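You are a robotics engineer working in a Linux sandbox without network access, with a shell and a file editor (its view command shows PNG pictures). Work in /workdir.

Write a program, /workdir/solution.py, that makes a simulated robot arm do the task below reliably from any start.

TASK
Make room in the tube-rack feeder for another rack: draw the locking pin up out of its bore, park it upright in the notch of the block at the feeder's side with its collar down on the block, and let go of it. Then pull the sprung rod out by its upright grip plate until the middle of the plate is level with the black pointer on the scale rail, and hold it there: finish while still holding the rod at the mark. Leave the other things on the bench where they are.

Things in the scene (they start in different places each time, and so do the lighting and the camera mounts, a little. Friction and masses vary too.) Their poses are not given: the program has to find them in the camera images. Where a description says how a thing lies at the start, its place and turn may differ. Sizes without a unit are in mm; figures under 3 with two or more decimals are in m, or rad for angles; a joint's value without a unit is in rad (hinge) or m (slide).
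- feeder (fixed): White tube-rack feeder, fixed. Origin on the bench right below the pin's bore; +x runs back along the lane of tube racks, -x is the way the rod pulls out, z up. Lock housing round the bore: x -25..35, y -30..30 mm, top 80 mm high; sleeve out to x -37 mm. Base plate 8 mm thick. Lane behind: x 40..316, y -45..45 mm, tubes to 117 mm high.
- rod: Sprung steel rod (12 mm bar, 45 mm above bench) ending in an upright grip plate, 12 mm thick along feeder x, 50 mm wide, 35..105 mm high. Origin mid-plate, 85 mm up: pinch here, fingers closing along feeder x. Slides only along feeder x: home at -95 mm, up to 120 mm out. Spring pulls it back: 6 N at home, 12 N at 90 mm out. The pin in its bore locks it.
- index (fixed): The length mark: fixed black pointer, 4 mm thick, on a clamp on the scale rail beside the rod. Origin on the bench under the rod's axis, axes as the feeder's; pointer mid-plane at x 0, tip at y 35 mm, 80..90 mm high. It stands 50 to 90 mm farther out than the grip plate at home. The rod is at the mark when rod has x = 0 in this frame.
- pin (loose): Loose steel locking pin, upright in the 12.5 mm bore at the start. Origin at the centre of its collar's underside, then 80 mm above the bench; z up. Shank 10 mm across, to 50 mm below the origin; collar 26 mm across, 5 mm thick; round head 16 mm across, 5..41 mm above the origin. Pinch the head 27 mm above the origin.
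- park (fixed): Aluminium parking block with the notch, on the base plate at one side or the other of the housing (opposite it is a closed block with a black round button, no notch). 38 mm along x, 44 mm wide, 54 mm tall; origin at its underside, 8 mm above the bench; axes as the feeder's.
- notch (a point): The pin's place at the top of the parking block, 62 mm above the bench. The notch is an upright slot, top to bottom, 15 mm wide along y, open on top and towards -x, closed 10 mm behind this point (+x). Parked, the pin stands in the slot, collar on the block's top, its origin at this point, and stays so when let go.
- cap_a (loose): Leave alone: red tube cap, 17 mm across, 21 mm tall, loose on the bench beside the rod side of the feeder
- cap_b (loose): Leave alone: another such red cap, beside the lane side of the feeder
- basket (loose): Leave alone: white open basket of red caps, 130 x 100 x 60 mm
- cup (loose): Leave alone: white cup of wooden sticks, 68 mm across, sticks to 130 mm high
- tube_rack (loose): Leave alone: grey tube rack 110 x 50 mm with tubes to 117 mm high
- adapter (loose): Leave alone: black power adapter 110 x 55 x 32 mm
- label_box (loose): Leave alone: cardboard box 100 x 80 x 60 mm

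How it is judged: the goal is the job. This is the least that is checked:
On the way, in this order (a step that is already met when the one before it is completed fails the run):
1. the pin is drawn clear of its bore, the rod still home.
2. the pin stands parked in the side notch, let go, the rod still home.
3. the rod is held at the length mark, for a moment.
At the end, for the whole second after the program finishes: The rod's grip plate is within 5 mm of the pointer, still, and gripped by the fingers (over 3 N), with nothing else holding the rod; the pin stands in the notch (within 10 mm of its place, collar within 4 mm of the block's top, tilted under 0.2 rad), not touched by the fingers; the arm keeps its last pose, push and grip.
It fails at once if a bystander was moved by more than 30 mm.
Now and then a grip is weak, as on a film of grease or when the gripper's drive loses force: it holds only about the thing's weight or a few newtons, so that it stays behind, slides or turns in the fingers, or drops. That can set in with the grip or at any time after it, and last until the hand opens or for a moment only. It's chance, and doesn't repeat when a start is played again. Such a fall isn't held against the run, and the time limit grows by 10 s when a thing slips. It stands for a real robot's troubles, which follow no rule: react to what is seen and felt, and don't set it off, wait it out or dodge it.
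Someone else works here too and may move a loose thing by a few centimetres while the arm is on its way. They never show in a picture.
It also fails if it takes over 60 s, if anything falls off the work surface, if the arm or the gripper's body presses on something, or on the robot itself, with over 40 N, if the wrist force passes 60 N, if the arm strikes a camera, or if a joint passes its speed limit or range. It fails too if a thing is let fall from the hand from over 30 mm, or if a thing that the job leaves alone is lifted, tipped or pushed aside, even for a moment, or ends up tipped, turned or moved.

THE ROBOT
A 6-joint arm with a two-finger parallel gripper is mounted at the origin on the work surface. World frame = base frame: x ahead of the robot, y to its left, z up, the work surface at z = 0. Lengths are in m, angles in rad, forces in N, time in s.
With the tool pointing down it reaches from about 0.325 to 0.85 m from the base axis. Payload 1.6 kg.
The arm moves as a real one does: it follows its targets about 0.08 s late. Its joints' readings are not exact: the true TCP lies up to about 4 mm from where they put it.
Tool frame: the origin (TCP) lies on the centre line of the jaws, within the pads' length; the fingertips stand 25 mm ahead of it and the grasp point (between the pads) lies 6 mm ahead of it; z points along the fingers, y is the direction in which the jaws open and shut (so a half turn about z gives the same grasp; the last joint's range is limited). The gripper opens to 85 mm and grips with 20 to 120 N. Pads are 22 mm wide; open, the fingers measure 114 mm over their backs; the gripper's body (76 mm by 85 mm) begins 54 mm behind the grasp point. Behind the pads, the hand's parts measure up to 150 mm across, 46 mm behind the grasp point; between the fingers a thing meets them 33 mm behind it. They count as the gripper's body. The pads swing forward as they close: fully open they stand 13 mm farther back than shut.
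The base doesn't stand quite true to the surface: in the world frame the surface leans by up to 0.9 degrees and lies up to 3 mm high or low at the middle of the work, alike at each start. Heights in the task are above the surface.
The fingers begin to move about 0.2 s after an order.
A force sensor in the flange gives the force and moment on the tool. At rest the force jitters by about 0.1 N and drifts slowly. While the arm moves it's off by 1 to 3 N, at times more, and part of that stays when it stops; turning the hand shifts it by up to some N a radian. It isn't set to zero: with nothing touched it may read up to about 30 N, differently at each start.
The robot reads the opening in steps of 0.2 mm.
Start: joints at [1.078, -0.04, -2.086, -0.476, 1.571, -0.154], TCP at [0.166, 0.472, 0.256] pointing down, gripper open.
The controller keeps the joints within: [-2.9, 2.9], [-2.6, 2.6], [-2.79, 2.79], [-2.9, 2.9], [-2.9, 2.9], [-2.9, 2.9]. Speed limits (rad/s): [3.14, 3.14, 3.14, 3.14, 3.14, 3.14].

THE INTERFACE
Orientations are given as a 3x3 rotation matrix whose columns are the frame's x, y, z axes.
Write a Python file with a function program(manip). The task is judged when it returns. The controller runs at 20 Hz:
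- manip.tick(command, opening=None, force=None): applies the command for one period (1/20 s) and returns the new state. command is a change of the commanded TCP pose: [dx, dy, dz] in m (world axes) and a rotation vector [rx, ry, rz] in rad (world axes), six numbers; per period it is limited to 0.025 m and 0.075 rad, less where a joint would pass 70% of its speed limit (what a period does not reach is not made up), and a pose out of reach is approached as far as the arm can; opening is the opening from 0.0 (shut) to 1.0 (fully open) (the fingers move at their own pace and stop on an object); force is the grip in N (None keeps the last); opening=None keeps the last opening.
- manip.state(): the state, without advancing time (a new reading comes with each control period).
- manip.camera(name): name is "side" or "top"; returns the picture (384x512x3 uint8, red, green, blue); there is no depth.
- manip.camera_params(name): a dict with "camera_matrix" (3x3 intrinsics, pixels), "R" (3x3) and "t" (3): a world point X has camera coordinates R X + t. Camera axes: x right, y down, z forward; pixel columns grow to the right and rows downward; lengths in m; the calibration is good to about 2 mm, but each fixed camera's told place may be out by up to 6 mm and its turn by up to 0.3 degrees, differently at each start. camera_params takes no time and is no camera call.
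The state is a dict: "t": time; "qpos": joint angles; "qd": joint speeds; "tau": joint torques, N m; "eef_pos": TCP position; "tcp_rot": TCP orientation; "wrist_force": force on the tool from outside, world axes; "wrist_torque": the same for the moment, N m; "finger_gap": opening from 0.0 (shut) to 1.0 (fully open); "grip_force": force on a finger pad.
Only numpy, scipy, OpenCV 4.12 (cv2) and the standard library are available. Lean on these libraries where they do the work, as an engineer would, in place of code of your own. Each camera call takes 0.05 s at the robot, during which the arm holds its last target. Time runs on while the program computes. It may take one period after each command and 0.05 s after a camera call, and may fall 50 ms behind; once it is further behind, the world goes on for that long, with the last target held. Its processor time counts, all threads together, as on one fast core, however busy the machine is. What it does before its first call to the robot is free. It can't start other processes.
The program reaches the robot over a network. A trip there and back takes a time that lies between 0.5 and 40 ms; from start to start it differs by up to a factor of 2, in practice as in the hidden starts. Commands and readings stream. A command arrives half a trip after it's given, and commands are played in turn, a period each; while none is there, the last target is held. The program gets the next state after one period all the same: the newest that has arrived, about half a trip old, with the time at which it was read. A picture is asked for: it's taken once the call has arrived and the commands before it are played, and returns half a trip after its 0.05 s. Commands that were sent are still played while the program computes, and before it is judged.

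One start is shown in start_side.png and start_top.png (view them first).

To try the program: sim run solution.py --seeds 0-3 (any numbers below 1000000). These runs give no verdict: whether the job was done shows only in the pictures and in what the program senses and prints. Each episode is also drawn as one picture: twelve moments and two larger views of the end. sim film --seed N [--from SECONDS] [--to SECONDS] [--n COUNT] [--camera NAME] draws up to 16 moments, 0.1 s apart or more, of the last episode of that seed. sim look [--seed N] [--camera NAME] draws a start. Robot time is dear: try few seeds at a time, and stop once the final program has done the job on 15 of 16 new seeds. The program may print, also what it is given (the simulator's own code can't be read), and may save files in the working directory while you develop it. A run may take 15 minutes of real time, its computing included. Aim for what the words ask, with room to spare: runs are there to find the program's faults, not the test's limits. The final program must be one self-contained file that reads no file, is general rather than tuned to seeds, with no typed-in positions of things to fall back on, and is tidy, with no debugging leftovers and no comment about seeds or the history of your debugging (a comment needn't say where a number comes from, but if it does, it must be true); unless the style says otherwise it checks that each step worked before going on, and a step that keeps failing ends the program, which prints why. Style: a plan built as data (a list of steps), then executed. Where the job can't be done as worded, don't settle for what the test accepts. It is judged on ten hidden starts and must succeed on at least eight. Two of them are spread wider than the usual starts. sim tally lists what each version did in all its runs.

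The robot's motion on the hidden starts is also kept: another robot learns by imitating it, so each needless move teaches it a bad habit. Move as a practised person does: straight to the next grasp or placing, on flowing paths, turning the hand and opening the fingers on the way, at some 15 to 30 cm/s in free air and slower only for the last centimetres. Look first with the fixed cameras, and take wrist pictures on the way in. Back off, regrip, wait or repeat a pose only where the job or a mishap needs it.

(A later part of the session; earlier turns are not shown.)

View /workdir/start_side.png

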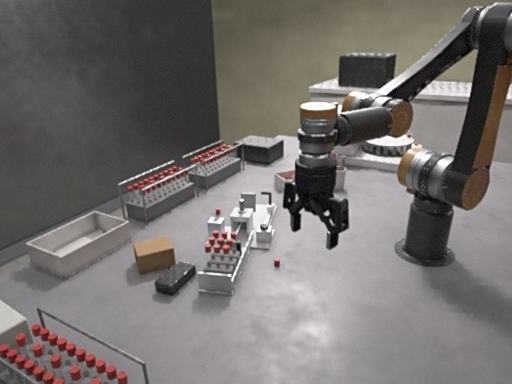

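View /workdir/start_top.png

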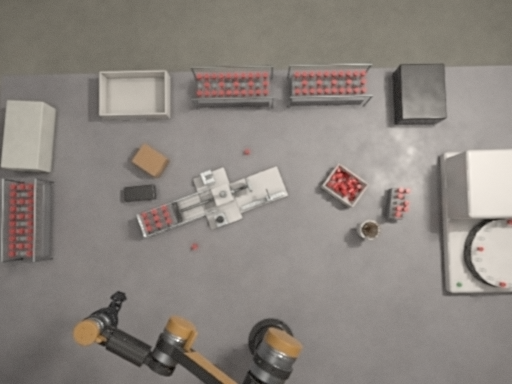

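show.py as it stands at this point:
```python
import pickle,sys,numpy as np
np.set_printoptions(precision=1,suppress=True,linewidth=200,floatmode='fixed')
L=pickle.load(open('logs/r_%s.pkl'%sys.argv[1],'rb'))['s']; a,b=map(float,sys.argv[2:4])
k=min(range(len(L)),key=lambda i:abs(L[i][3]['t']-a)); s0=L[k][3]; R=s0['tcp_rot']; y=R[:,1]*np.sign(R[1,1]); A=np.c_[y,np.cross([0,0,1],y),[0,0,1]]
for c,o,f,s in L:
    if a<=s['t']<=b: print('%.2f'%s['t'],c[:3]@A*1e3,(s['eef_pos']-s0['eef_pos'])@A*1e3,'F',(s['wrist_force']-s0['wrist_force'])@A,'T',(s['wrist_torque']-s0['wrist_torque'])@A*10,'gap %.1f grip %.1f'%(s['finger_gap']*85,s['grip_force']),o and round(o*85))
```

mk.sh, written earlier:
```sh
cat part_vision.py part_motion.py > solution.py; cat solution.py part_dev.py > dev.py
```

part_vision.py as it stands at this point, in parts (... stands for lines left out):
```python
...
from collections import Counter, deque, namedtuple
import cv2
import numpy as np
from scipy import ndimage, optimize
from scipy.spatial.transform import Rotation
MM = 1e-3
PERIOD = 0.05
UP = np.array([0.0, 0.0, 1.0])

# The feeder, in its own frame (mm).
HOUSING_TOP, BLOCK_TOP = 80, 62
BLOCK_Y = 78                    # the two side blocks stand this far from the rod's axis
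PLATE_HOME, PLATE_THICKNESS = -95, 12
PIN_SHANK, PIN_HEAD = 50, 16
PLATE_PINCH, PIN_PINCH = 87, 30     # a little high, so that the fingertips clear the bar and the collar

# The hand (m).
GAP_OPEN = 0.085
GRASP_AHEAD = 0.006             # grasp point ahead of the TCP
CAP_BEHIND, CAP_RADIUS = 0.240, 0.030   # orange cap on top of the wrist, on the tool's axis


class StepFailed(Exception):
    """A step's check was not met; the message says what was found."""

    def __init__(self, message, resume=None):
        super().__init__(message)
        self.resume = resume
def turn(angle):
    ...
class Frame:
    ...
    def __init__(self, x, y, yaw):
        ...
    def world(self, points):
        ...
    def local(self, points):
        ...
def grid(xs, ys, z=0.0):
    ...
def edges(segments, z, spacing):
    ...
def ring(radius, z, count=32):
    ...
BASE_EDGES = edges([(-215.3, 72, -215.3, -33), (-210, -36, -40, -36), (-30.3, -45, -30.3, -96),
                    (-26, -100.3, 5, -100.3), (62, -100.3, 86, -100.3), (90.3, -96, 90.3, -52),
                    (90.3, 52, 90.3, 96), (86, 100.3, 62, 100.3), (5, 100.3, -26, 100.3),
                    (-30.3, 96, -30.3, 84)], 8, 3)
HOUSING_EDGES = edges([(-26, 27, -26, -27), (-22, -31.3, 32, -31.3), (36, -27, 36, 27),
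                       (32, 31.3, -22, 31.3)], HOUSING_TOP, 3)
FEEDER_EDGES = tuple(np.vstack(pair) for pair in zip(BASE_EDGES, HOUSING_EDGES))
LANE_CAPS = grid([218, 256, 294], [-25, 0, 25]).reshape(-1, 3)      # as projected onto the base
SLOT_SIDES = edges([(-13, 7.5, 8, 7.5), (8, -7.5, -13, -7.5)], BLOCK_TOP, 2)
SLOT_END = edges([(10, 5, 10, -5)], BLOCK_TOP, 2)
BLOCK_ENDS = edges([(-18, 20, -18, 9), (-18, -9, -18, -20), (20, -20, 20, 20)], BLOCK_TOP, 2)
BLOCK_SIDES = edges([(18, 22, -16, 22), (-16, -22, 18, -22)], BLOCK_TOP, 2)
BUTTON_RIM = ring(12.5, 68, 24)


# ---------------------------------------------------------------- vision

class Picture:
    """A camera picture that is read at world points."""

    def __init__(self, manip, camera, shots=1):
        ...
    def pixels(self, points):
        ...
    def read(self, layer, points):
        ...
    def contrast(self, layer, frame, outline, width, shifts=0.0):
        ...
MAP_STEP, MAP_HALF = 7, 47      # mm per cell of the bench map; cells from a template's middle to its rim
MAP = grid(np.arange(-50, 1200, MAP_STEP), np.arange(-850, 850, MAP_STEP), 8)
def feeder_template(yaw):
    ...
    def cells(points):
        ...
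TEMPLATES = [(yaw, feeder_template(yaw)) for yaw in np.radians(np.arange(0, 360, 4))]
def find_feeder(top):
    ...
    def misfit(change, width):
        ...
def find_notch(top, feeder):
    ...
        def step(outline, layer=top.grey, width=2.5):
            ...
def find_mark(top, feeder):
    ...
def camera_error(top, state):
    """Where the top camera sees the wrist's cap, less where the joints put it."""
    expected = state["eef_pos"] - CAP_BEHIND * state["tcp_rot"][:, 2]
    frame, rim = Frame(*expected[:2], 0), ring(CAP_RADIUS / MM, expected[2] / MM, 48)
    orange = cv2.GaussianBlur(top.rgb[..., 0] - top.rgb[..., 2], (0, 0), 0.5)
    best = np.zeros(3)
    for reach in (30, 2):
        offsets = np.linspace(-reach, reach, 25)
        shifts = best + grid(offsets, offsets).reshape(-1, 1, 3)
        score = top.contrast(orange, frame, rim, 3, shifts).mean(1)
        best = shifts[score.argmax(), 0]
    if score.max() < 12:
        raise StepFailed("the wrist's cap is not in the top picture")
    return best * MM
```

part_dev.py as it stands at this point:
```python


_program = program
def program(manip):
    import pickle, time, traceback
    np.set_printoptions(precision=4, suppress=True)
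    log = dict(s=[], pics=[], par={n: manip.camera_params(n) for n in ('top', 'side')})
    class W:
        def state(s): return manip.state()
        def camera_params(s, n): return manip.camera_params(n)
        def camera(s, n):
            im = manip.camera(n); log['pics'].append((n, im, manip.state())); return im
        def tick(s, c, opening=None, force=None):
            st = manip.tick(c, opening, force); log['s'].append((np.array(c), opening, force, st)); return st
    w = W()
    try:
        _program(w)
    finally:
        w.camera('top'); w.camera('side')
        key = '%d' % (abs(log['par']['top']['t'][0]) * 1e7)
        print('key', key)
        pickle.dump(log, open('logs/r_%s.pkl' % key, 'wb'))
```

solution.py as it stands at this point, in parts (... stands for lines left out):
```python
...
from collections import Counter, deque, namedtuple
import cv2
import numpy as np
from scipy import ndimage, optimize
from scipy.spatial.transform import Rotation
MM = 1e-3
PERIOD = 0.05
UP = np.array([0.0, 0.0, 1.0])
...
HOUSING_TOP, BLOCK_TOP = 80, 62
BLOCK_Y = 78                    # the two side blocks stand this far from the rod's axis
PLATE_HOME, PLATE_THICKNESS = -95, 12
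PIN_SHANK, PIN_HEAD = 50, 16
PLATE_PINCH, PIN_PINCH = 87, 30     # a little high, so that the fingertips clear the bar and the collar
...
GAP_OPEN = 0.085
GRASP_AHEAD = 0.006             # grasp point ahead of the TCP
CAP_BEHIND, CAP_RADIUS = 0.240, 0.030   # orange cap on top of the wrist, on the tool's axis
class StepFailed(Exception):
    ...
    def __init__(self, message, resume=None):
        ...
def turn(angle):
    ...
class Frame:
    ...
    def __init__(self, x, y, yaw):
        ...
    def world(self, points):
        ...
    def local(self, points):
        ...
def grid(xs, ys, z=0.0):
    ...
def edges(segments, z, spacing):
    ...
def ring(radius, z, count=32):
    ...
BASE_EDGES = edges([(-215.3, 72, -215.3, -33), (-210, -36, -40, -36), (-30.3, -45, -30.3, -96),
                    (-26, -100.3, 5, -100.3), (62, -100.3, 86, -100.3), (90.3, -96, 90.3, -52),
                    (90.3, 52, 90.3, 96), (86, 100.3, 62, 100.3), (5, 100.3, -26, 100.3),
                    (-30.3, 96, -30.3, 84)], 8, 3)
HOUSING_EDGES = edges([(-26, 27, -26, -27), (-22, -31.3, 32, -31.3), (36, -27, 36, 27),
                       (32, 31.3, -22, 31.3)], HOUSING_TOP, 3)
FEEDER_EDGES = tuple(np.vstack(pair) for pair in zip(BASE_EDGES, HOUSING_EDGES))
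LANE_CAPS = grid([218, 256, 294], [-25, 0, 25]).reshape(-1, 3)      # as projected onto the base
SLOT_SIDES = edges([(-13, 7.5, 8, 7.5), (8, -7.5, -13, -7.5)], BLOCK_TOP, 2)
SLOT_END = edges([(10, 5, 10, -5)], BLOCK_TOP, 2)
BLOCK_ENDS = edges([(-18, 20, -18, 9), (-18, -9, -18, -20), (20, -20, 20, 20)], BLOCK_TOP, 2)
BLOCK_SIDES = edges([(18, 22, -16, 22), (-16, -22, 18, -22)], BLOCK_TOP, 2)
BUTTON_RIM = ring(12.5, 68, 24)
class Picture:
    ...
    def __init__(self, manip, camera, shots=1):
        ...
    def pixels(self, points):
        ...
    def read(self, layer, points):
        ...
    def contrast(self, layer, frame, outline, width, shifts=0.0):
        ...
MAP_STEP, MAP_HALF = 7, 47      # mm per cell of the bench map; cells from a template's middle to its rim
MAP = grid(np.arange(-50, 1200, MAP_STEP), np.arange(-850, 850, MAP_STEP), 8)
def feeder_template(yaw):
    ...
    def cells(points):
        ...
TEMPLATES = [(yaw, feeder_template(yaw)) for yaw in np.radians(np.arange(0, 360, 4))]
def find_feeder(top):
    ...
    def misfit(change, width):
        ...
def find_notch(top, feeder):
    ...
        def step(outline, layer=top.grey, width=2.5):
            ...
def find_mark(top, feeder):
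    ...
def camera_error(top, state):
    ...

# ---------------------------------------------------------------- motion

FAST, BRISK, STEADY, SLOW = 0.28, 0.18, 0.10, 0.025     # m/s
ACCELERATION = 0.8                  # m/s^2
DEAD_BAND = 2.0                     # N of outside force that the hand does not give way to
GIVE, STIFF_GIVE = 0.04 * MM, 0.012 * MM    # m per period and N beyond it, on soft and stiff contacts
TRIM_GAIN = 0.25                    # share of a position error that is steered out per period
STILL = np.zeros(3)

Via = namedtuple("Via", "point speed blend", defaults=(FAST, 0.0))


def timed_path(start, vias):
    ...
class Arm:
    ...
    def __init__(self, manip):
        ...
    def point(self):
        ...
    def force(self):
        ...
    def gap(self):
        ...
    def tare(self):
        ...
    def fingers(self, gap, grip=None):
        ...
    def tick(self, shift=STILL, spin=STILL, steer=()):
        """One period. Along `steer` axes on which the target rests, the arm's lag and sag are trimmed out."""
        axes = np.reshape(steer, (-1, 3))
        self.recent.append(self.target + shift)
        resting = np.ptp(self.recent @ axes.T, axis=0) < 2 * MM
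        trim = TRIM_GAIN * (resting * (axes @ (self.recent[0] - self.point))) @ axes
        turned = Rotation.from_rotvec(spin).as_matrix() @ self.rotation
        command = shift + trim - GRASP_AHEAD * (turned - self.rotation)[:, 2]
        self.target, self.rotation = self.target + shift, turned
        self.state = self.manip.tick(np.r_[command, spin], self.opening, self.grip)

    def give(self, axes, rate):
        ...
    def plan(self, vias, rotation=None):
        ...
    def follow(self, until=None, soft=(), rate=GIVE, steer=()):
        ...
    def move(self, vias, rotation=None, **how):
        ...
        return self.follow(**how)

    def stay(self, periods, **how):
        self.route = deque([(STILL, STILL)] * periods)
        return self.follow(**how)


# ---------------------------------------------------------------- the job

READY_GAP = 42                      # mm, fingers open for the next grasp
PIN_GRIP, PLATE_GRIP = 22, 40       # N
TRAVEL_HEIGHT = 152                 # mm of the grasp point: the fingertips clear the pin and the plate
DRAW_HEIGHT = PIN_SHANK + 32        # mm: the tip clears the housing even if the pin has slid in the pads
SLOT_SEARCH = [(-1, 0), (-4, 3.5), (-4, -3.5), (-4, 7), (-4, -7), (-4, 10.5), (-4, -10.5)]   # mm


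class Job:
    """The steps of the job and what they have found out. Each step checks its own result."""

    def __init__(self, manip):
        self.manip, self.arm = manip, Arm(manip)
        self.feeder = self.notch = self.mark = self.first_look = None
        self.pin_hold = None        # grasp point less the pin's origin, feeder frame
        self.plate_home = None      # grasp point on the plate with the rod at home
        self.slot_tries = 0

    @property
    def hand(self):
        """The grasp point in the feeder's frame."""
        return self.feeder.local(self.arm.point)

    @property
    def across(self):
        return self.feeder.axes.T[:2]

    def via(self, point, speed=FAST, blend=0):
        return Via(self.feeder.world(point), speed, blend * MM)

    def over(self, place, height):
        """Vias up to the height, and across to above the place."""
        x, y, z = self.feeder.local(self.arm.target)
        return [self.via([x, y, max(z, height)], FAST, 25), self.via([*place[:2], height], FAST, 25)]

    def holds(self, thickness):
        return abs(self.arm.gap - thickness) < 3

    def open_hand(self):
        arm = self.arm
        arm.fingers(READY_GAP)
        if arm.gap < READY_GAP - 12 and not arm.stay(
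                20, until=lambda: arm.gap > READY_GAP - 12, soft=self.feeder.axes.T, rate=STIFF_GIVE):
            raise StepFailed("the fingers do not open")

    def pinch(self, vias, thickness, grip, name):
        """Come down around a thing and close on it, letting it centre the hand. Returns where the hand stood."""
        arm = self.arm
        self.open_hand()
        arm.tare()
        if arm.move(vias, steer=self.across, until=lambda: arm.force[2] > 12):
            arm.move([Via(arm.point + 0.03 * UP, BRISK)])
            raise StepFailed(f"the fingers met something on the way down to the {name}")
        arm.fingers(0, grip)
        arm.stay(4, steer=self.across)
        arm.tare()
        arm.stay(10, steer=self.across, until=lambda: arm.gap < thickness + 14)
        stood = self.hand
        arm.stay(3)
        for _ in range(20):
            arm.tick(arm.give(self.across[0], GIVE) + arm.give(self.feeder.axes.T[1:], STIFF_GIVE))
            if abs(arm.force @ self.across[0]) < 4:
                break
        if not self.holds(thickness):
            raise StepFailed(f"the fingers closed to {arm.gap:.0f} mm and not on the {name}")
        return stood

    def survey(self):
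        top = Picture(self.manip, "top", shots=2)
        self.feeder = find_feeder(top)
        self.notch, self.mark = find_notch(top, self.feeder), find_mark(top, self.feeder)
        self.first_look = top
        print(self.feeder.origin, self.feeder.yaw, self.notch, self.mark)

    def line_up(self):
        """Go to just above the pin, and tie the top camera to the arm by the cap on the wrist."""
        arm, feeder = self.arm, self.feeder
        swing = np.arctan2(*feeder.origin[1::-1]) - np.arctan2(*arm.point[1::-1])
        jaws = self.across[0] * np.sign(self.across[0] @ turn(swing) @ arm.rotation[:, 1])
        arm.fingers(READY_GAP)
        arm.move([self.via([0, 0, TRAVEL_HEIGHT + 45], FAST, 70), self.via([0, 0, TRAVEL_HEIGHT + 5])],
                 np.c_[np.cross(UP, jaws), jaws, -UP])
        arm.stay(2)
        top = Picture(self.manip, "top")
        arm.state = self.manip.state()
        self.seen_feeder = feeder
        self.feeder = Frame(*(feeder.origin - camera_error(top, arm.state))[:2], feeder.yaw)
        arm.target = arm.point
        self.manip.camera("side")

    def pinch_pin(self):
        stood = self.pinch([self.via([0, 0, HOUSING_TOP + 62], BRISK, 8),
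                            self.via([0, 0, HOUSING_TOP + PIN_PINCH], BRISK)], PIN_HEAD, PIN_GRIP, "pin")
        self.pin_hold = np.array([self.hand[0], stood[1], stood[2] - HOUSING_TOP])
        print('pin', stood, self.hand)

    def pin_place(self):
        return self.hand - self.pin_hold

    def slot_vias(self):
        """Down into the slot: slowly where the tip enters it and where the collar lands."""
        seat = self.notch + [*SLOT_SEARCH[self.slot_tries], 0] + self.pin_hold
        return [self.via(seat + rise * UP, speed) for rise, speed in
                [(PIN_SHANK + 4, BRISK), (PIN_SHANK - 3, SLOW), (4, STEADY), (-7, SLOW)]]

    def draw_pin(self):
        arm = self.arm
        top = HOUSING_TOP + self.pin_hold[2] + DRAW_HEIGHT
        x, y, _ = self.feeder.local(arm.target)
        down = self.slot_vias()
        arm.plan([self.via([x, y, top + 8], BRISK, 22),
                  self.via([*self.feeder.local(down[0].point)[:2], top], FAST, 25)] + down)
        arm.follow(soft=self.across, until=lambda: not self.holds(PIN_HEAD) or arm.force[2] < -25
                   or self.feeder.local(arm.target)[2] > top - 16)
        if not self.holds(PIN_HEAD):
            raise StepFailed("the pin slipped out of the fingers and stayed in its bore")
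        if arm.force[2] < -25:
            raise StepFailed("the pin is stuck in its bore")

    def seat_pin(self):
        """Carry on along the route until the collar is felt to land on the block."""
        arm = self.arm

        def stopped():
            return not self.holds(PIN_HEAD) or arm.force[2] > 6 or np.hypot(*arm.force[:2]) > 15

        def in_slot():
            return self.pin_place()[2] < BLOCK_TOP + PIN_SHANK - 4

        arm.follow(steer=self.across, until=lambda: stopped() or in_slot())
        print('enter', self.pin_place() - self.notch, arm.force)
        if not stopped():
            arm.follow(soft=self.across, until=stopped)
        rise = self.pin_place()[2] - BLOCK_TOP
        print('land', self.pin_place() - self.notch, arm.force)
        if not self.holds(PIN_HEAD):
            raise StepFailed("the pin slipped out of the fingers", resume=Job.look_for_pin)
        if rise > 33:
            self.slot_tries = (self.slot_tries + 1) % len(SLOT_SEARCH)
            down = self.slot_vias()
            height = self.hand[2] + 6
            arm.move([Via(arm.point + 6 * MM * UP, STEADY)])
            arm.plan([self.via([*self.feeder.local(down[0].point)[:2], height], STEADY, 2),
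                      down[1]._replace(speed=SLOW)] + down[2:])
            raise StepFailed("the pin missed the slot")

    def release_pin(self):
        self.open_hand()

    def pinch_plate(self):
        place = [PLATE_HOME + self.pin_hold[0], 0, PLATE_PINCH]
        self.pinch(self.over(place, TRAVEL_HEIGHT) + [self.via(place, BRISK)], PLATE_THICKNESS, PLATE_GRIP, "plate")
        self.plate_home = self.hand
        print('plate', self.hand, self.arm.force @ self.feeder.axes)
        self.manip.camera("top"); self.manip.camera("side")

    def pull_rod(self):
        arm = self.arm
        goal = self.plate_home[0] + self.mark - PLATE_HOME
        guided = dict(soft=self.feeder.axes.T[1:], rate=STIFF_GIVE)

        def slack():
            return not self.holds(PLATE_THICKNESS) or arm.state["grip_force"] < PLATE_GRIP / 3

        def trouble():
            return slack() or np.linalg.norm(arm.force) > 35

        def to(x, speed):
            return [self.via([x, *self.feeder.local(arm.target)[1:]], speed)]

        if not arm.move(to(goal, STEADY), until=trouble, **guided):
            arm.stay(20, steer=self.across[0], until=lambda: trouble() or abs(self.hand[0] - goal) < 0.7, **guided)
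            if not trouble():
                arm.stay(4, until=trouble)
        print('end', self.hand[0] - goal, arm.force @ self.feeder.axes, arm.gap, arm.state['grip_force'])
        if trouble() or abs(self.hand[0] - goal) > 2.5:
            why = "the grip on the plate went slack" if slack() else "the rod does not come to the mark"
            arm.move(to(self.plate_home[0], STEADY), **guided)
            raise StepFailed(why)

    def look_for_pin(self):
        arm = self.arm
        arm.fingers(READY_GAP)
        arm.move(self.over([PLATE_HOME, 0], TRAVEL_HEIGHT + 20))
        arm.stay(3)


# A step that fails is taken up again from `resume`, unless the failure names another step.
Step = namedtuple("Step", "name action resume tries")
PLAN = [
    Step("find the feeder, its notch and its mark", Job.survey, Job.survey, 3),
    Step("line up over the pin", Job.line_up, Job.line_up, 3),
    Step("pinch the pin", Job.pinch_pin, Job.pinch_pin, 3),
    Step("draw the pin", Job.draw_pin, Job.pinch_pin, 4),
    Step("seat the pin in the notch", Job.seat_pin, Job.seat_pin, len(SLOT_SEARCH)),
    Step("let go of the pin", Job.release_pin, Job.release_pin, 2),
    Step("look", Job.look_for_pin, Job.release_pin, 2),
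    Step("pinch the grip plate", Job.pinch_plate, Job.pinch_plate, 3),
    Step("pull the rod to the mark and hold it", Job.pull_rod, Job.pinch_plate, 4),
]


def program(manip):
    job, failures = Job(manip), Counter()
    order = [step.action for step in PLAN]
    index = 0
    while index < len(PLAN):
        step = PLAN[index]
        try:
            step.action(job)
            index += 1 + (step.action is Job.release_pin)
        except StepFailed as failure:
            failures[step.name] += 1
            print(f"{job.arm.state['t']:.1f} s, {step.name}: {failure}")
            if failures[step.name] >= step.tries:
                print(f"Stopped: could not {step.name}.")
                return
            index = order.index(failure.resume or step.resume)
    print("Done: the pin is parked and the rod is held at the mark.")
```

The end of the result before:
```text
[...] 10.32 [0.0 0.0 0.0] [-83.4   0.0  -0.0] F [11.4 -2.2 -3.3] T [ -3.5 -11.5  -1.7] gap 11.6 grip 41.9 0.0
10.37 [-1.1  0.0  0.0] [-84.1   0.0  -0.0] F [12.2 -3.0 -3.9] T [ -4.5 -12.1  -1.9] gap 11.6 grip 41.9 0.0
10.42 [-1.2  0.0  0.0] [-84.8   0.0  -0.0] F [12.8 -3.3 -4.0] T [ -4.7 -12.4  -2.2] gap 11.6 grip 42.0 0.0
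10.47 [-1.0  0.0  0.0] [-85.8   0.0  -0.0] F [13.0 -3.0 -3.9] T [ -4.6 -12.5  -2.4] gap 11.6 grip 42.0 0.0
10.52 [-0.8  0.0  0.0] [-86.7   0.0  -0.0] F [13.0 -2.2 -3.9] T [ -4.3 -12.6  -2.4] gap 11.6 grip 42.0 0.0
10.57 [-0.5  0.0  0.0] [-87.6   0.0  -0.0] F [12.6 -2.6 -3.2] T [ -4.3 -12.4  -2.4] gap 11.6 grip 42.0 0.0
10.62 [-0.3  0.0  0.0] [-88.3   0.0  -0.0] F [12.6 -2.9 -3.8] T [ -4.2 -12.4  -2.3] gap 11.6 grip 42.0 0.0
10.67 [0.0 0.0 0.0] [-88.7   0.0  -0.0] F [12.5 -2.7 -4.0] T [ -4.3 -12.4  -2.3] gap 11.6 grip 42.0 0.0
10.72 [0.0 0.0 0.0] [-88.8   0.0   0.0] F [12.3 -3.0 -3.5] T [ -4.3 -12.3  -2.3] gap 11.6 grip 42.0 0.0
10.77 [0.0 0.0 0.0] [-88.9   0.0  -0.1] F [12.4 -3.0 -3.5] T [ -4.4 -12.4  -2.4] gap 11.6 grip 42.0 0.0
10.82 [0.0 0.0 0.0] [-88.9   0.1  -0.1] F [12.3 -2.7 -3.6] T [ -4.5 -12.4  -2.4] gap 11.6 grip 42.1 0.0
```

```bash
cd /workdir; python3 - <<'E'
v=open('part_vision.py').read()
v=v.replace("PLATE_PINCH, PIN_PINCH = 87, 30     # a little high, so that the fingertips clear the bar and the collar","PLATE_PINCH, PIN_PINCH = 86, 28     # above the bench and above the pin's origin")
v=v.replace("on the tool's axis\n","on the tool's axis\nCAP_SHIFT = np.array([0, -0.0013, 0])   # calibrated by touching the pin\n")
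v=v.replace('CAP_BEHIND * state["tcp_rot"][:, 2]','CAP_BEHIND * state["tcp_rot"][:, 2] + CAP_SHIFT')
v=v.replace("BUTTON_RIM = ring(12.5, 68, 24)\n","BUTTON_RIM = ring(12.5, 68, 24)\nBORE_RIM = ring(5, HOUSING_TOP, 16)\n")
v+='''

def bore_is_empty(top, feeder):
    """The open bore is a black dot on the white housing."""
    shifts = grid(np.arange(-2, 3), np.arange(-2, 3)).reshape(-1, 1, 3)
    return np.quantile(-top.contrast(top.grey, feeder, BORE_RIM, 4, shifts), 0.2, axis=1).max() > 0.25


def slot_is_covered(before, top, feeder, notch):
    """The parked pin's collar and head hide the slot."""
    patch = feeder.world(notch + grid(np.arange(-12, 13, 2), np.arange(-10, 11, 2)))
    change = np.std(top.read(top.grey, patch) - before.read(before.grey, patch))
    print('slot change', change)
    return change > 0.06
'''
open('part_vision.py','w').write(v)

s=open('part_motion.py').read()
s=s.replace("TRIM_GAIN = 0.25                    # share of a position error that is steered out per period","TRIM_GAIN, PULL_GAIN = 0.1, 0.18    # share of a position error that is steered out per period")
s=s.replace("maxlen=4","maxlen=6").replace("(self.recent[0] - self.point)","(self.target - self.point)").replace("the arm's lag and sag are trimmed out","the arm's offset is trimmed out").replace("axis=0) < 2 * MM","axis=0) < 1.5 * MM")
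s=s[:s.index('# ---------------------------------------------------------------- the job')]
s+='''# ---------------------------------------------------------------- the job

READY_GAP = 42                      # mm, fingers open for the next grasp
PIN_GRIP, PLATE_GRIP = 22, 40       # N; the pin is held lightly, so that it yields if it meets something
TRAVEL_HEIGHT = 150                 # mm of the grasp point: the fingertips clear the pin and the plate
DRAW_HEIGHT = PIN_SHANK + 30        # mm: the tip clears the housing even if the pin has slid in the pads
SLOT_SEARCH = [(-1, 0), (-4, 3.5), (-4, -3.5), (-4, 7), (-4, -7), (-4, 10.5), (-4, -10.5)]   # mm


class Job:
    """The steps of the job and what they have found out. Each step checks its own result."""

    def __init__(self, manip):
        self.manip, self.arm = manip, Arm(manip)
        self.first_look = None
        self.seen_feeder = None     # the feeder's frame for the top camera
        self.feeder = None          # the same for the arm
        self.notch = self.mark = None
        self.pin_hold = None        # grasp point less the pin's origin
        self.plate_home = None      # x of the grasp point on the plate, with the rod at home
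        self.slot_misses = 0

    # Helpers; places are in the feeder's frame.

    @property
    def hand(self):
        return self.feeder.local(self.arm.point)

    @property
    def aim(self):
        return self.feeder.local(self.arm.target)

    @property
    def axes(self):
        return self.feeder.axes.T

    @property
    def pin(self):
        return self.hand - self.pin_hold

    def via(self, point, speed=FAST, blend=0):
        return Via(self.feeder.world(point), speed, blend * MM)

    def over(self, x, y, height=TRAVEL_HEIGHT):
        """Vias up and across to above a place; none if the hand is in line with it already."""
        if np.hypot(*(self.aim[:2] - [x, y])) < 18:
            return []
        return [self.via([*self.aim[:2], max(self.aim[2], height)], FAST, 25), self.via([x, y, height], FAST, 25)]

    def holds(self, thickness):
        return abs(self.arm.gap - thickness) < 3

    def holds_firmly(self, thickness):
        return self.holds(thickness) and self.arm.state["grip_force"] > 0.6 * self.arm.grip

    def open_hand(self):
        arm = self.arm

        def is_open():
            return arm.gap > READY_GAP - 12

        arm.fingers(READY_GAP)
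        if not is_open() and not arm.stay(20, until=is_open, soft=self.axes, rate=STIFF_GIVE):
            raise StepFailed("the fingers do not open")

    def reach(self, x, y, z):
        """Bring the open fingers down around a place."""
        arm = self.arm
        self.open_hand()
        arm.tare()
        vias = self.over(x, y) or [self.via([x, y, max(z, self.aim[2] - 15)], BRISK, 8)]
        if arm.move(vias + [self.via([x, y, z], BRISK)], steer=self.axes[:2], until=lambda: arm.force[2] > 12):
            arm.move([self.via([*self.aim[:2], TRAVEL_HEIGHT], BRISK)])
            raise StepFailed("the fingers met something on the way down")

    def pinch(self, thickness, grip):
        """Close on a thing and let it centre the hand. Returns where the hand stood before it touched."""
        arm = self.arm
        arm.fingers(0, grip)
        arm.stay(4, steer=self.axes[:2])
        arm.tare()
        arm.stay(10, steer=self.axes[:2], until=lambda: arm.gap < thickness + 14)
        stood = self.hand
        arm.stay(3)
        for _ in range(20):
            if abs(arm.force @ self.axes[0]) < 4:
                break
            arm.tick(arm.give(self.axes[0], GIVE) + arm.give(self.axes[1:], STIFF_GIVE))
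        if not self.holds_firmly(thickness):
            raise StepFailed(f"no firm grip: {arm.gap:.0f} mm at {arm.state['grip_force']:.0f} N")
        return stood

    def slot_vias(self):
        """Down into the slot: slowly where the tip enters it and where the collar lands."""
        seat = self.notch + [*SLOT_SEARCH[self.slot_misses % len(SLOT_SEARCH)], 0] + self.pin_hold
        return [self.via(seat + rise * UP, speed) for rise, speed in
                [(PIN_SHANK + 2, BRISK), (PIN_SHANK - 5, SLOW), (2, STEADY), (-9, SLOW)]]

    def slide_rod(self, goal, until):
        """Bring the hand to x = goal by the arm's readings, since the spring bends the arm back."""
        arm, speed, before = self.arm, 0, self.hand[0]
        for _ in range(80):
            speed = min(speed + ACCELERATION / 2 * PERIOD, BRISK)
            step = np.clip(PULL_GAIN * (goal - self.hand[0]) * MM, -speed * PERIOD, speed * PERIOD)
            arm.tick(step * self.axes[0] + arm.give(self.axes[1:], STIFF_GIVE))
            if until() or abs(self.hand[0] - goal) < 0.8 and abs(self.hand[0] - before) < 0.6:
                return
            before = self.hand[0]

    # The steps.

    def survey(self):
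        top = self.first_look = Picture(self.manip, "top", shots=2)
        feeder = self.seen_feeder = self.feeder = find_feeder(top)
        self.notch, self.mark = find_notch(top, feeder), find_mark(top, feeder)
        print(self.feeder.origin, self.feeder.yaw, self.notch, self.mark)

    def line_up(self):
        """Go to just above the pin, and tie the top camera to the arm by the cap on the wrist."""
        arm, seen = self.arm, self.seen_feeder
        swing = np.arctan2(*seen.origin[1::-1]) - np.arctan2(*arm.point[1::-1])
        jaws = self.axes[0] if self.axes[0] @ turn(swing) @ arm.rotation[:, 1] > 0 else -self.axes[0]
        arm.fingers(READY_GAP)
        arm.move(self.over(0, 0, TRAVEL_HEIGHT + 45)[1:] + [self.via([0, 0, TRAVEL_HEIGHT + 5])],
                 np.c_[np.cross(UP, jaws), jaws, -UP])
        arm.stay(2)
        top = Picture(self.manip, "top")
        error = camera_error(top, self.manip.state())
        self.feeder = Frame(*(seen.origin - error)[:2], seen.yaw)

    def pinch_pin(self):
        self.reach(0, 0, HOUSING_TOP + PIN_PINCH)
        stood = self.pinch(PIN_HEAD, PIN_GRIP)
        self.pin_hold = np.array([self.hand[0], stood[1], PIN_PINCH])
        self.slot_misses = 0
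        print('pin', stood, self.hand)

    def draw_pin(self):
        """Lay the whole route to the notch, and follow it until the pin is out of its bore."""
        arm, start, down = self.arm, self.aim, self.slot_vias()
        height = start[2] + DRAW_HEIGHT
        arm.plan([self.via([*start[:2], height + 10], BRISK, 22),
                  self.via([*self.feeder.local(down[0].point)[:2], height], FAST, 25)] + down)

        def trouble():
            return not self.holds_firmly(PIN_HEAD) or arm.force[2] < -20

        arm.follow(soft=self.axes[:2], until=lambda: trouble() or self.pin[2] > HOUSING_TOP + PIN_SHANK)
        if trouble() and (self.pin[2] < HOUSING_TOP + PIN_SHANK - 20 or not self.holds(PIN_HEAD)):
            why = "the pin is stuck" if self.holds_firmly(PIN_HEAD) else "the grip on the pin is weak"
            if self.holds(PIN_HEAD):
                arm.move([self.via(start, STEADY)], soft=self.axes[:2],
                         until=lambda: arm.force[2] > 6 or not self.holds(PIN_HEAD))
            raise StepFailed(why)

    def seat_pin(self):
        """Go on along the route until the collar is felt to land on the block."""
        arm = self.arm

        def stopped():
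            return not self.holds(PIN_HEAD) or arm.force[2] > 5 or np.hypot(*arm.force[:2]) > 15

        arm.follow(steer=self.axes[:2], until=lambda: stopped() or self.pin[2] < BLOCK_TOP + PIN_SHANK - 2)
        print('enter', self.pin - self.notch, arm.force)
        if not stopped():
            arm.follow(soft=self.axes[:2], until=stopped)
        print('land', self.pin - self.notch, arm.force, arm.state['grip_force'])
        if not self.holds(PIN_HEAD):
            raise StepFailed("the pin slipped out of the fingers", resume=Job.look_for_pin)
        if self.pin[2] > BLOCK_TOP + 33:
            self.slot_misses += 1
            down, (x, y, z) = self.slot_vias(), self.hand + 6 * UP
            arm.move([self.via([x, y, z], STEADY)])
            arm.plan([self.via([*self.feeder.local(down[0].point)[:2], z], STEADY, 2)] + down[1:])
            raise StepFailed("the pin's tip missed the slot")

    def reach_plate(self):
        self.reach(PLATE_HOME + self.pin_hold[0], 0, PLATE_PINCH)

    def check_parked(self):
        top = Picture(self.manip, "top")
        if not bore_is_empty(top, self.seen_feeder):
            raise StepFailed("the pin is in its bore", resume=Job.pinch_pin)
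        if not slot_is_covered(self.first_look, top, self.seen_feeder, self.notch):
            raise StepFailed("the pin is neither in the notch nor in its bore")

    def look_for_pin(self):
        self.arm.fingers(READY_GAP)
        self.arm.move(self.over(PLATE_HOME, 0))
        self.check_parked()

    def pinch_plate(self):
        self.pinch(PLATE_THICKNESS, PLATE_GRIP)
        self.plate_home = self.hand[0]
        print('plate', self.hand, self.arm.force @ self.feeder.axes)

    def pull_rod(self):
        arm, goal = self.arm, self.plate_home + self.mark - PLATE_HOME

        def jammed():
            return np.linalg.norm(arm.force) > 40

        def trouble():
            return jammed() or not self.holds_firmly(PLATE_THICKNESS)

        self.slide_rod(goal, trouble)
        if not trouble():
            arm.stay(4, until=trouble)
        print('end', self.hand[0] - goal, arm.force @ self.feeder.axes, arm.gap, arm.state['grip_force'])
        if trouble() or abs(self.hand[0] - goal) > 2.5:
            why = "the rod is stuck" if self.holds_firmly(PLATE_THICKNESS) else "the grip on the plate is weak"
            self.slide_rod(self.plate_home, lambda: arm.force @ self.axes[0] < -8)
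            raise StepFailed(why)


# A failed step is taken up again at `resume` (or where the failure says), `tries` times in all.
# A mishap step is passed over unless a failure leads to it.
Step = namedtuple("Step", "name action resume tries mishap", defaults=(False,))
PLAN = [
    Step("find the feeder, its notch and its mark", Job.survey, Job.survey, 3),
    Step("line up over the pin", Job.line_up, Job.line_up, 3),
    Step("pinch the pin", Job.pinch_pin, Job.pinch_pin, 4),
    Step("draw the pin", Job.draw_pin, Job.pinch_pin, 4),
    Step("seat the pin in the notch", Job.seat_pin, Job.seat_pin, len(SLOT_SEARCH)),
    Step("let go of the pin", Job.open_hand, Job.open_hand, 2),
    Step("find the lost pin", Job.look_for_pin, Job.look_for_pin, 3, mishap=True),
    Step("reach for the grip plate", Job.reach_plate, Job.reach_plate, 3),
    Step("see that the pin stands parked", Job.check_parked, Job.look_for_pin, 3),
    Step("pinch the grip plate", Job.pinch_plate, Job.reach_plate, 4),
    Step("pull the rod to the mark and hold it", Job.pull_rod, Job.reach_plate, 4),
]


def steps_from(action):
    first = [step.action for step in PLAN].index(action)
    return deque([PLAN[first]] + [step for step in PLAN[first + 1:] if not step.mishap])


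def program(manip):
    job, failures = Job(manip), Counter()
    steps = steps_from(PLAN[0].action)
    while steps:
        step = steps.popleft()
        try:
            step.action(job)
        except StepFailed as failure:
            failures[step.name] += 1
            print(f"{job.arm.state['t']:.1f} s, {step.name}: {failure}")
            if failures[step.name] >= step.tries:
                print(f"Stopped: could not {step.name}.")
                return
            steps = steps_from(failure.resume or step.resume)
    print("Done: the pin is parked and the rod is held at the mark.")
'''
s=s.replace("arm.move(self.over(0, 0, TRAVEL_HEIGHT + 45)[1:] + [self.via([0, 0, TRAVEL_HEIGHT + 5])],","vias = [self.via([0, 0, TRAVEL_HEIGHT + 45], FAST, 70)] if self.over(0, 0) else []\n        arm.move(vias + [self.via([0, 0, TRAVEL_HEIGHT + 5])],").replace("+ 5])],\n                 np.c_","+ 5])], np.c_")
open('part_motion.py','w').write(s)
d=open('part_dev.py').read()
d=d.replace("        print('key', key)","""        print('key', key)
        ev = [(round(s['t'], 2), round(s['grip_force']), round(s['finger_gap'] * 85, 1)) for i, (c, o, f, s) in enumerate(log['s'])
              if i > 3 and all(q[1] == 0 for q in log['s'][max(i - 10, 0):i + 1]) and s['grip_force'] < .85 * f]
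        if ev: print('WEAK', len(ev), ev[0], ev[len(ev) // 2], ev[-1])""")
open('part_dev.py','w').write(d)
E
sh mk.sh; sim run dev.py --seeds 12-19 | grep -v drawn
```

```text
seed 12: ran (11.42 s, 0.4 s of it while the program computed)
  peaks (forces smoothed over 0.04 s; joint_speed as a share of its limit): {'wrist_N': 31.81, 'joint_speed': 0.23}
  printed:
    [0.4873 0.1949 0.    ] 1.2887494849850887 [42.5 78.  62. ] -170.5
    pin [  0.6152  -0.1025 109.9012] [  0.3157  -0.2715 109.8806]
    enter [-0.79   -0.3411 47.6606] [-0.466  -0.0635 -0.1339]
    land [-0.4221 -0.8118  0.937 ] [-2.3261 -1.2066 11.4986] 24.571040868759155
    slot change 0.20879026
    plate [-96.1497  -0.3022  87.9489] [-1.7109 -4.9713 -1.0429]
    end 0.35087517597887086 [11.3359 -2.6948  1.2207] 11.64519906323185 40.21272540092468
    Done: the pin is parked and the rod is held at the mark.
    key 216711
seed 13: ran (11.76 s, 0.41 s of it while the program computed)
  peaks (forces smoothed over 0.04 s; joint_speed as a share of its limit): {'wrist_N': 16.99, 'joint_speed': 0.25}
  printed:
    [0.531  0.0619 0.    ] 1.3539929294119255 [43.5 78.  62. ] -183.5
    pin [  0.5338   0.0903 109.7609] [  0.474   -0.0546 109.8717]
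    enter [-1.3103 -0.5134 47.6849] [0.1619 0.4659 0.0558]
    land [-0.7649 -0.7643  0.8588] [-2.2385 -0.7821 11.3201] 24.806988537311554
    slot change 0.32113117
    plate [-94.6658  -0.1754  87.953 ] [-0.7897  3.609   4.9446]
    end 0.49435063695474923 [12.5902 -9.395  -4.8567] 11.412295081967214 42.42459833621979
    Done: the pin is parked and the rod is held at the mark.
    key 381644
seed 14: ran (11.47 s, 0.4 s of it while the program computed)
  peaks (forces smoothed over 0.04 s; joint_speed as a share of its limit): {'wrist_N': 15.74, 'joint_speed': 0.26}
  printed:
    [0.5329 0.1252 0.    ] 1.8393747223487347 [34.5 78.  62. ] -158.75
    pin [  0.603   -0.2012 109.8212] [  0.6678  -0.2853 109.8594]
    enter [-1.2907 -0.3816 47.5897] [ 0.7231 -0.1964 -0.0559]
    land [-0.9001 -0.7203  0.7238] [-1.0749 -0.4679  8.6729] 24.750494062900543
    slot change 0.23385097
    plate [-93.8285  -0.3364  88.0124] [2.6357 2.4048 2.8717]
    end 0.4680245366618294 [10.4155  2.1724  3.9572] 11.64519906323185 45.619046688079834
    Done: the pin is parked and the rod is held at the mark.
    key 114241
seed 15: ran (12.17 s, 0.42 s of it while the program computed)
  peaks (forces smoothed over 0.04 s; joint_speed as a share of its limit): {'wrist_N': 18.74, 'joint_speed': 0.2}
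  printed:
    [0.6064 0.0335 0.    ] 1.1843947871046343 [34. 78. 62.] -162.25
    pin [  0.4966   0.2227 109.7345] [  0.3817   0.1531 109.7487]
    enter [-1.0062 -0.3066 47.6946] [0.0067 0.6851 0.0398]
    land [-1.0304 -0.8924  0.8864] [-2.0376  0.3347  9.3508] 24.734663665294647
    slot change 0.35182363
    plate [-95.3026  -0.0217  87.8966] [-3.2739  0.707   5.6286]
    end 0.3258426194590527 [10.9107 -1.7298  1.7468] 11.64519906323185 43.291974663734436
    Done: the pin is parked and the rod is held at the mark.
    key 379145
seed 16: ran (11.86 s, 0.43 s of it while the program computed)
  peaks (forces smoothed over 0.04 s; joint_speed as a share of its limit): {'wrist_N': 16.52, 'joint_speed': 0.25}
  printed:
    [ 0.5416 -0.0282  0.    ] 1.4228798543584726 [24.5 78.  62. ] -159.5
    pin [  0.2524   0.0093 109.8456] [  0.3909  -0.0858 109.9243]
    enter [-1.4285 -0.3606 47.3457] [-0.8421  0.0377  0.1722]
    land [-0.2303 -0.7625  0.8725] [-3.1782  0.2449 12.0062] 24.902071058750153
    slot change 0.14260508
    plate [-93.5289  -0.2967  87.9642] [1.967  3.0813 3.041 ]
    end 0.4703769620089133 [11.0883  0.4024  3.3981] 11.412295081967214 43.135929107666016
    Done: the pin is parked and the rod is held at the mark.
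    key 472637
seed 17: ran (11.97 s, 0.4 s of it while the program computed)
  peaks (forces smoothed over 0.04 s; joint_speed as a share of its limit): {'wrist_N': 20.79, 'joint_speed': 0.21}
  printed:
    [0.5952 0.0789 0.    ] 1.4410480765099716 [39.5 78.  62. ] -177.25
    pin [  0.6392   0.1662 109.7632] [  0.4197   0.0823 109.787 ]
    enter [-1.1843 -0.3478 47.7621] [-0.0374  0.3399  0.656 ]
    land [-1.1003 -0.7786  0.787 ] [-3.2294 -0.5278 10.7443] 24.64781016111374
    slot change 0.22430973
    plate [-95.9744  -0.1142  87.9067] [-3.819   6.6116  7.3543]
    end 0.3361586081433643 [11.9273 -2.899  -0.357 ] 11.64519906323185 43.80705535411835
    Done: the pin is parked and the rod is held at the mark.
    key 415949
seed 18: ran (12.07 s, 0.39 s of it while the program computed)
  peaks (forces smoothed over 0.04 s; joint_speed as a share of its limit): {'wrist_N': 17.8, 'joint_speed': 0.26}
  printed:
    [0.5298 0.0234 0.    ] 1.2140960794709994 [34. 78. 62.] -146.0
    pin [  0.5297   0.0779 109.8012] [  0.3173  -0.0692 109.8788]
    enter [-1.2206 -0.467  47.4921] [-0.288  -0.4159 -0.1222]
    land [-0.679  -0.7425 -2.85  ] [-1.2683 -0.0822  9.4521] 23.16082073317375
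    slot change 0.16860121
    plate [-96.0177  -0.2881  87.8712] [-3.4995  1.5265  5.497 ]
    end 0.3046911964081005 [10.2445 -1.4614  1.7416] 11.64519906323185 42.37343609333038
    Done: the pin is parked and the rod is held at the mark.
    key 321828
seed 19: ran (12.11 s, 0.38 s of it while the program computed)
  peaks (forces smoothed over 0.04 s; joint_speed as a share of its limit): {'wrist_N': 26.16, 'joint_speed': 0.2}
  printed:
    [0.6241 0.0734 0.    ] 1.199589556450876 [29.5 78.  62. ] -172.25
    pin [  0.7059  -0.2168 109.7779] [  0.6786  -0.2293 109.7498]
    enter [-0.8717 -0.4704 47.6172] [-0.2547 -0.11   -0.0664]
    land [-1.2846 -0.332   0.899 ] [-2.4988 -0.6394  6.3366] 24.538853466510773
    slot change 0.23258756
    plate [-95.5763   0.031   87.8434] [-3.5592 -4.7325  1.0403]
    end 0.33673698668002316 [11.3624 -0.6183  2.1996] 11.64519906323185 44.777119159698486
    Done: the pin is parked and the rod is held at the mark.
    key 200297
8 run
```

```bash
cd /workdir; python3 show.py 321828 4.6 7.6 | awk 'NR%2==0 || NR>45'; echo; python3 show.py 216711 8.6 11.3
```

```text
4.67 [-0.0  0.0  8.9] [ 0.1 -0.4 16.4] F [-0.4  0.3  0.2] T [0.1 0.0 0.3] gap 15.1 grip 23.5 0.0
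4.78 [-0.0  0.0  8.9] [ 0.2 -0.7 34.5] F [-1.3  0.9 -0.2] T [0.1 0.0 0.2] gap 15.1 grip 23.5 0.0
4.88 [0.5 1.1 8.3] [ 0.1 -0.8 52.3] F [-0.2  0.3  1.1] T [-0.1  0.1  0.2] gap 15.1 grip 23.5 0.0
4.97 [2.1 4.9 3.5] [ 0.8  1.3 68.3] F [-0.2 -0.4  1.3] T [-0.6  0.5  0.1] gap 15.1 grip 23.6 0.0
5.08 [ 3.6  8.4 -0.8] [ 5.0  9.7 77.2] F [-0.6 -0.5  1.5] T [-0.6  0.3  0.2] gap 15.1 grip 21.5 0.0
5.17 [ 5.0 11.6 -1.5] [12.0 26.9 76.1] F [-1.0  0.1  0.7] T [-0.3  0.2  0.1] gap 15.1 grip 21.4 0.0
5.28 [ 3.7  8.7 -2.3] [21.4 48.6 73.1] F [-0.8  0.5  0.7] T [0.5 0.1 0.1] gap 15.1 grip 21.4 0.0
5.38 [ 1.7  4.1 -6.2] [30.6 66.1 68.2] F [0.6 1.6 2.4] T [ 1.0 -0.7  0.2] gap 15.1 grip 21.3 0.0
5.47 [ 0.1  0.2 -9.2] [34.5 74.3 56.8] F [0.2 1.4 1.3] T [ 0.7 -0.4  0.2] gap 15.1 grip 21.3 0.0
5.58 [ 0.0  0.0 -5.7] [34.9 76.5 39.8] F [-0.1  0.3  0.7] T [ 0.3 -0.1  0.2] gap 15.1 grip 21.3 0.0
5.67 [-0.1 -0.0 -1.9] [34.3 76.7 27.8] F [-0.6 -0.5  0.2] T [ 0.3 -0.2  0.1] gap 15.1 grip 21.3 0.0
5.78 [ 0.0  0.0 -1.2] [33.2 76.0 23.2] F [-0.2  0.9  0.5] T [ 0.1 -0.1  0.2] gap 15.1 grip 21.3 0.0
5.88 [ 0.0  0.1 -1.2] [33.2 75.9 20.7] F [-0.4  1.3  1.0] T [ 0.2 -0.1  0.3] gap 15.1 grip 21.3 0.0
5.97 [ 0.0  0.1 -2.5] [33.3 76.1 18.0] F [-0.8  0.9  1.2] T [ 0.2 -0.1  0.3] gap 15.1 grip 21.3 0.0
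6.08 [ 0.0  0.0 -5.0] [33.8 76.2 12.6] F [-0.6  0.6  1.2] T [ 0.2 -0.2  0.2] gap 15.1 grip 21.3 0.0
6.17 [ 0.0  0.0 -5.0] [33.9 76.7  2.9] F [0.3 0.4 0.1] T [ 0.1 -0.1  0.0] gap 15.1 grip 21.3 0.0
6.28 [ 0.0  0.0 -5.0] [33.8 76.7 -7.1] F [0.2 1.3 1.1] T [ 0.2 -0.2  0.2] gap 15.1 grip 21.3 0.0
6.38 [ 0.0  0.0 -4.3] [ 33.7  76.6 -17.0] F [-0.5  1.0  0.2] T [ 0.2 -0.2  0.2] gap 15.1 grip 21.3 0.0
6.47 [ 0.0  0.0 -1.3] [ 33.5  76.9 -25.2] F [-0.6  0.7  0.6] T [ 0.2 -0.1  0.3] gap 15.1 grip 21.3 0.0
6.58 [ 0.0  0.0 -1.2] [ 33.6  76.6 -28.4] F [-0.3  0.2  2.6] T [ 0.1 -0.1  0.2] gap 15.1 grip 21.5 0.0
6.67 [ 0.0  0.0 -1.2] [ 33.7  76.2 -30.3] F [-1.1  0.4  4.5] T [0.2 0.8 0.1] gap 15.1 grip 22.8 0.0
6.78 [ 0.0  0.0 -1.2] [ 33.9  75.9 -32.4] F [-0.8  2.0 10.8] T [2.3 1.3 0.2] gap 15.4 grip 23.2 0.0
6.88 [-0.0  0.0  0.2] [ 34.4  74.8 -32.4] F [-1.6  3.2 19.7] T [5.5 2.8 0.2] gap 15.4 grip 29.7 42
6.92 [-0.0  0.0  0.2] [ 34.4  74.8 -32.5] F [-1.6  3.2 19.0] T [5.0 2.9 0.2] gap 15.4 grip 29.5 42
6.97 [-0.0  0.0  0.2] [ 34.4  74.8 -32.4] F [-1.5  3.3 19.0] T [5.0 3.0 0.2] gap 15.4 grip 29.5 42
7.03 [-0.0  0.0  0.2] [ 35.2  75.2 -32.6] F [ 0.1  0.4 10.9] T [-1.1 -1.4  0.2] gap 20.0 grip 5.0 42
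7.08 [-0.0  0.0  0.1] [ 36.0  76.0 -32.9] F [2.1 1.9 7.7] T [ 0.5 -2.9  0.3] gap 27.2 grip 4.5 42
7.12 [ 0.0 -0.0  0.1] [ 35.8  76.5 -33.4] F [-0.1  0.7  2.9] T [ 0.1 -0.4  0.2] gap 34.7 grip 2.0 42
7.17 [-0.2  0.0  1.0] [ 35.4  77.1 -34.1] F [-0.3  0.4  1.8] T [ 0.3 -0.1  0.2] gap 41.2 grip 0.0 42
7.22 [-0.2 -0.1  3.0] [ 34.9  77.6 -34.3] F [0.1 0.9 1.3] T [ 0.1 -0.5  0.2] gap 41.9 grip 0.1 42
7.28 [-0.1 -0.1  5.0] [ 34.0  78.0 -32.9] F [-0.2  0.8  0.7] T [ 0.0 -0.2  0.2] gap 41.9 grip 0.0 42
7.33 [-0.0 -0.1  7.0] [ 32.7  78.4 -29.7] F [-1.9  0.6 -0.7] T [0.2 0.2 0.3] gap 41.9 grip 0.0 42
7.38 [ 0.1 -0.2  8.9] [ 32.5  78.6 -24.2] F [-0.2  0.1 -1.0] T [0.1 0.1 0.3] gap 41.9 grip 0.0 42
7.42 [ 0.1 -0.2 10.9] [ 32.5  78.4 -16.4] F [-0.3  0.9  0.2] T [0.1 0.1 0.2] gap 41.9 grip 0.0 42
7.47 [-0.1 -0.3 10.8] [32.6 78.1 -6.6] F [0.4 0.2 0.2] T [0.0 0.1 0.1] gap 41.9 grip 0.0 42
7.53 [-2.0 -1.4  8.5] [32.8 77.4  4.1] F [-0.8  0.5  2.1] T [-0.0  0.2  0.2] gap 41.9 grip 0.0 42
7.58 [-3.8 -2.3  5.9] [33.2 76.8 14.0] F [-0.2  0.8  2.4] T [0.5 0.1 0.1] gap 41.9 grip 0.0 42

8.60 [-0.7  0.1  0.2] [0.0 0.0 0.0] F [0.0 0.0 0.0] T [0.0 0.0 0.0] gap 11.6 grip 42.4 0.0
8.65 [-0.6  0.1  0.2] [-0.1  0.1  0.0] F [ 7.1 -6.9 -8.8] T [-12.3 -11.0  -0.3] gap 11.6 grip 41.1 0.0
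8.70 [-0.4  0.1  0.1] [-0.1  0.1  0.1] F [ 12.7 -14.7 -18.1] T [-25.5 -19.5  -0.7] gap 11.6 grip 40.0 0.0
8.75 [-0.1  0.0  0.0] [-0.1  0.1  0.1] F [ 16.5 -18.4 -22.6] T [-31.8 -24.2  -0.8] gap 11.6 grip 39.6 0.0
8.80 [-1.0 -0.0  0.0] [-0.2  0.1  0.1] F [ 18.2 -19.5 -23.6] T [-34.2 -27.1  -0.8] gap 11.6 grip 39.4 0.0
8.85 [-2.0 -0.0 -0.0] [-0.2  0.1  0.2] F [ 24.2 -24.3 -28.2] T [-42.8 -36.3  -0.7] gap 11.6 grip 39.0 0.0
8.90 [-3.0 -0.1 -0.1] [-1.1  0.2  0.2] F [ 25.1 -26.4 -30.4] T [-47.2 -37.2  -0.7] gap 11.6 grip 38.9 0.0
8.95 [-4.0 -0.1 -0.1] [-3.1  0.2  0.2] F [ 25.0 -27.2 -30.4] T [-47.3 -37.4  -1.2] gap 11.6 grip 38.9 0.0
9.00 [-5.0 -0.1 -0.1] [-6.1  0.2  0.2] F [ 26.0 -27.8 -30.0] T [-47.5 -37.4  -1.7] gap 11.6 grip 38.8 0.0
9.05 [-6.0 -0.1 -0.1] [-10.0   0.2   0.1] F [ 27.0 -25.5 -27.6] T [-44.4 -35.7  -1.7] gap 11.6 grip 38.9 0.0
9.10 [-7.0 -0.1 -0.0] [-15.1   0.1   0.1] F [ 26.6 -23.4 -25.0] T [-40.2 -35.0  -2.2] gap 11.6 grip 39.0 0.0
9.15 [-8.0 -0.1 -0.0] [-21.4   0.1   0.1] F [ 26.9 -21.4 -25.0] T [-37.1 -35.0  -2.3] gap 11.6 grip 39.1 0.0
9.20 [-9.0 -0.1 -0.0] [-28.5   0.1   0.1] F [ 27.2 -19.8 -23.1] T [-34.9 -35.6  -2.7] gap 11.6 grip 39.2 0.0
9.25 [-8.5 -0.1  0.0] [-36.7   0.1   0.1] F [ 27.7 -18.7 -22.2] T [-32.6 -35.6  -3.0] gap 11.6 grip 39.4 0.0
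9.30 [-7.0 -0.0  0.0] [-45.1   0.1   0.1] F [ 28.5 -17.8 -21.9] T [-31.1 -35.8  -2.9] gap 11.6 grip 39.5 0.0
9.35 [-5.5 -0.0  0.0] [-52.6   0.1   0.0] F [ 28.3 -16.8 -21.2] T [-30.4 -36.1  -2.7] gap 11.6 grip 39.6 0.0
9.40 [-4.2 -0.0  0.0] [-58.8   0.1   0.0] F [ 28.3 -16.5 -20.9] T [-29.7 -36.3  -2.7] gap 11.6 grip 39.7 0.0
9.45 [-3.0 -0.0  0.0] [-63.7   0.1   0.1] F [ 28.4 -16.7 -20.9] T [-29.3 -36.7  -2.8] gap 11.6 grip 39.7 0.0
9.50 [-2.2 -0.0  0.0] [-67.4   0.1  -0.0] F [ 29.3 -16.8 -19.7] T [-29.0 -36.9  -2.9] gap 11.6 grip 39.8 0.0
9.55 [-1.5 -0.0  0.0] [-70.0   0.1   0.0] F [ 28.8 -16.9 -20.5] T [-28.9 -37.0  -2.9] gap 11.6 grip 39.9 0.0
9.60 [-1.0 -0.0  0.0] [-71.8   0.1   0.0] F [ 29.4 -16.4 -20.4] T [-28.6 -37.1  -2.9] gap 11.6 grip 40.0 0.0
9.65 [-0.7 -0.0  0.0] [-73.1   0.1   0.0] F [ 29.9 -15.9 -20.2] T [-28.4 -37.3  -3.0] gap 11.6 grip 40.0 0.0
9.70 [-0.5 -0.0  0.0] [-74.0   0.1   0.0] F [ 29.5 -16.3 -20.5] T [-28.3 -37.3  -3.1] gap 11.6 grip 40.1 0.0
9.75 [-0.3 -0.0  0.0] [-74.6   0.1   0.0] F [ 29.8 -16.0 -20.1] T [-28.4 -37.4  -3.1] gap 11.6 grip 40.1 0.0
9.80 [-0.2 -0.0  0.0] [-75.0   0.1   0.0] F [ 29.1 -15.9 -20.2] T [-28.2 -37.5  -3.2] gap 11.6 grip 40.2 0.0
9.85 [0.0 0.0 0.0] [-75.2   0.1   0.0] F [ 29.4 -15.9 -20.0] T [-28.1 -37.4  -3.2] gap 11.6 grip 40.2 0.0
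9.90 [0.0 0.0 0.0] [-75.3   0.1   0.0] F [ 29.4 -15.7 -20.1] T [-28.2 -37.6  -3.3] gap 11.6 grip 40.2 0.0
9.95 [0.0 0.0 0.0] [-75.4   0.1  -0.0] F [ 29.0 -15.7 -20.0] T [-28.2 -37.6  -3.3] gap 11.6 grip 40.2 0.0
10.00 [0.0 0.0 0.0] [-75.3   0.1   0.0] F [ 29.5 -16.1 -20.3] T [-28.3 -37.6  -3.4] gap 11.6 grip 40.2 0.0
```

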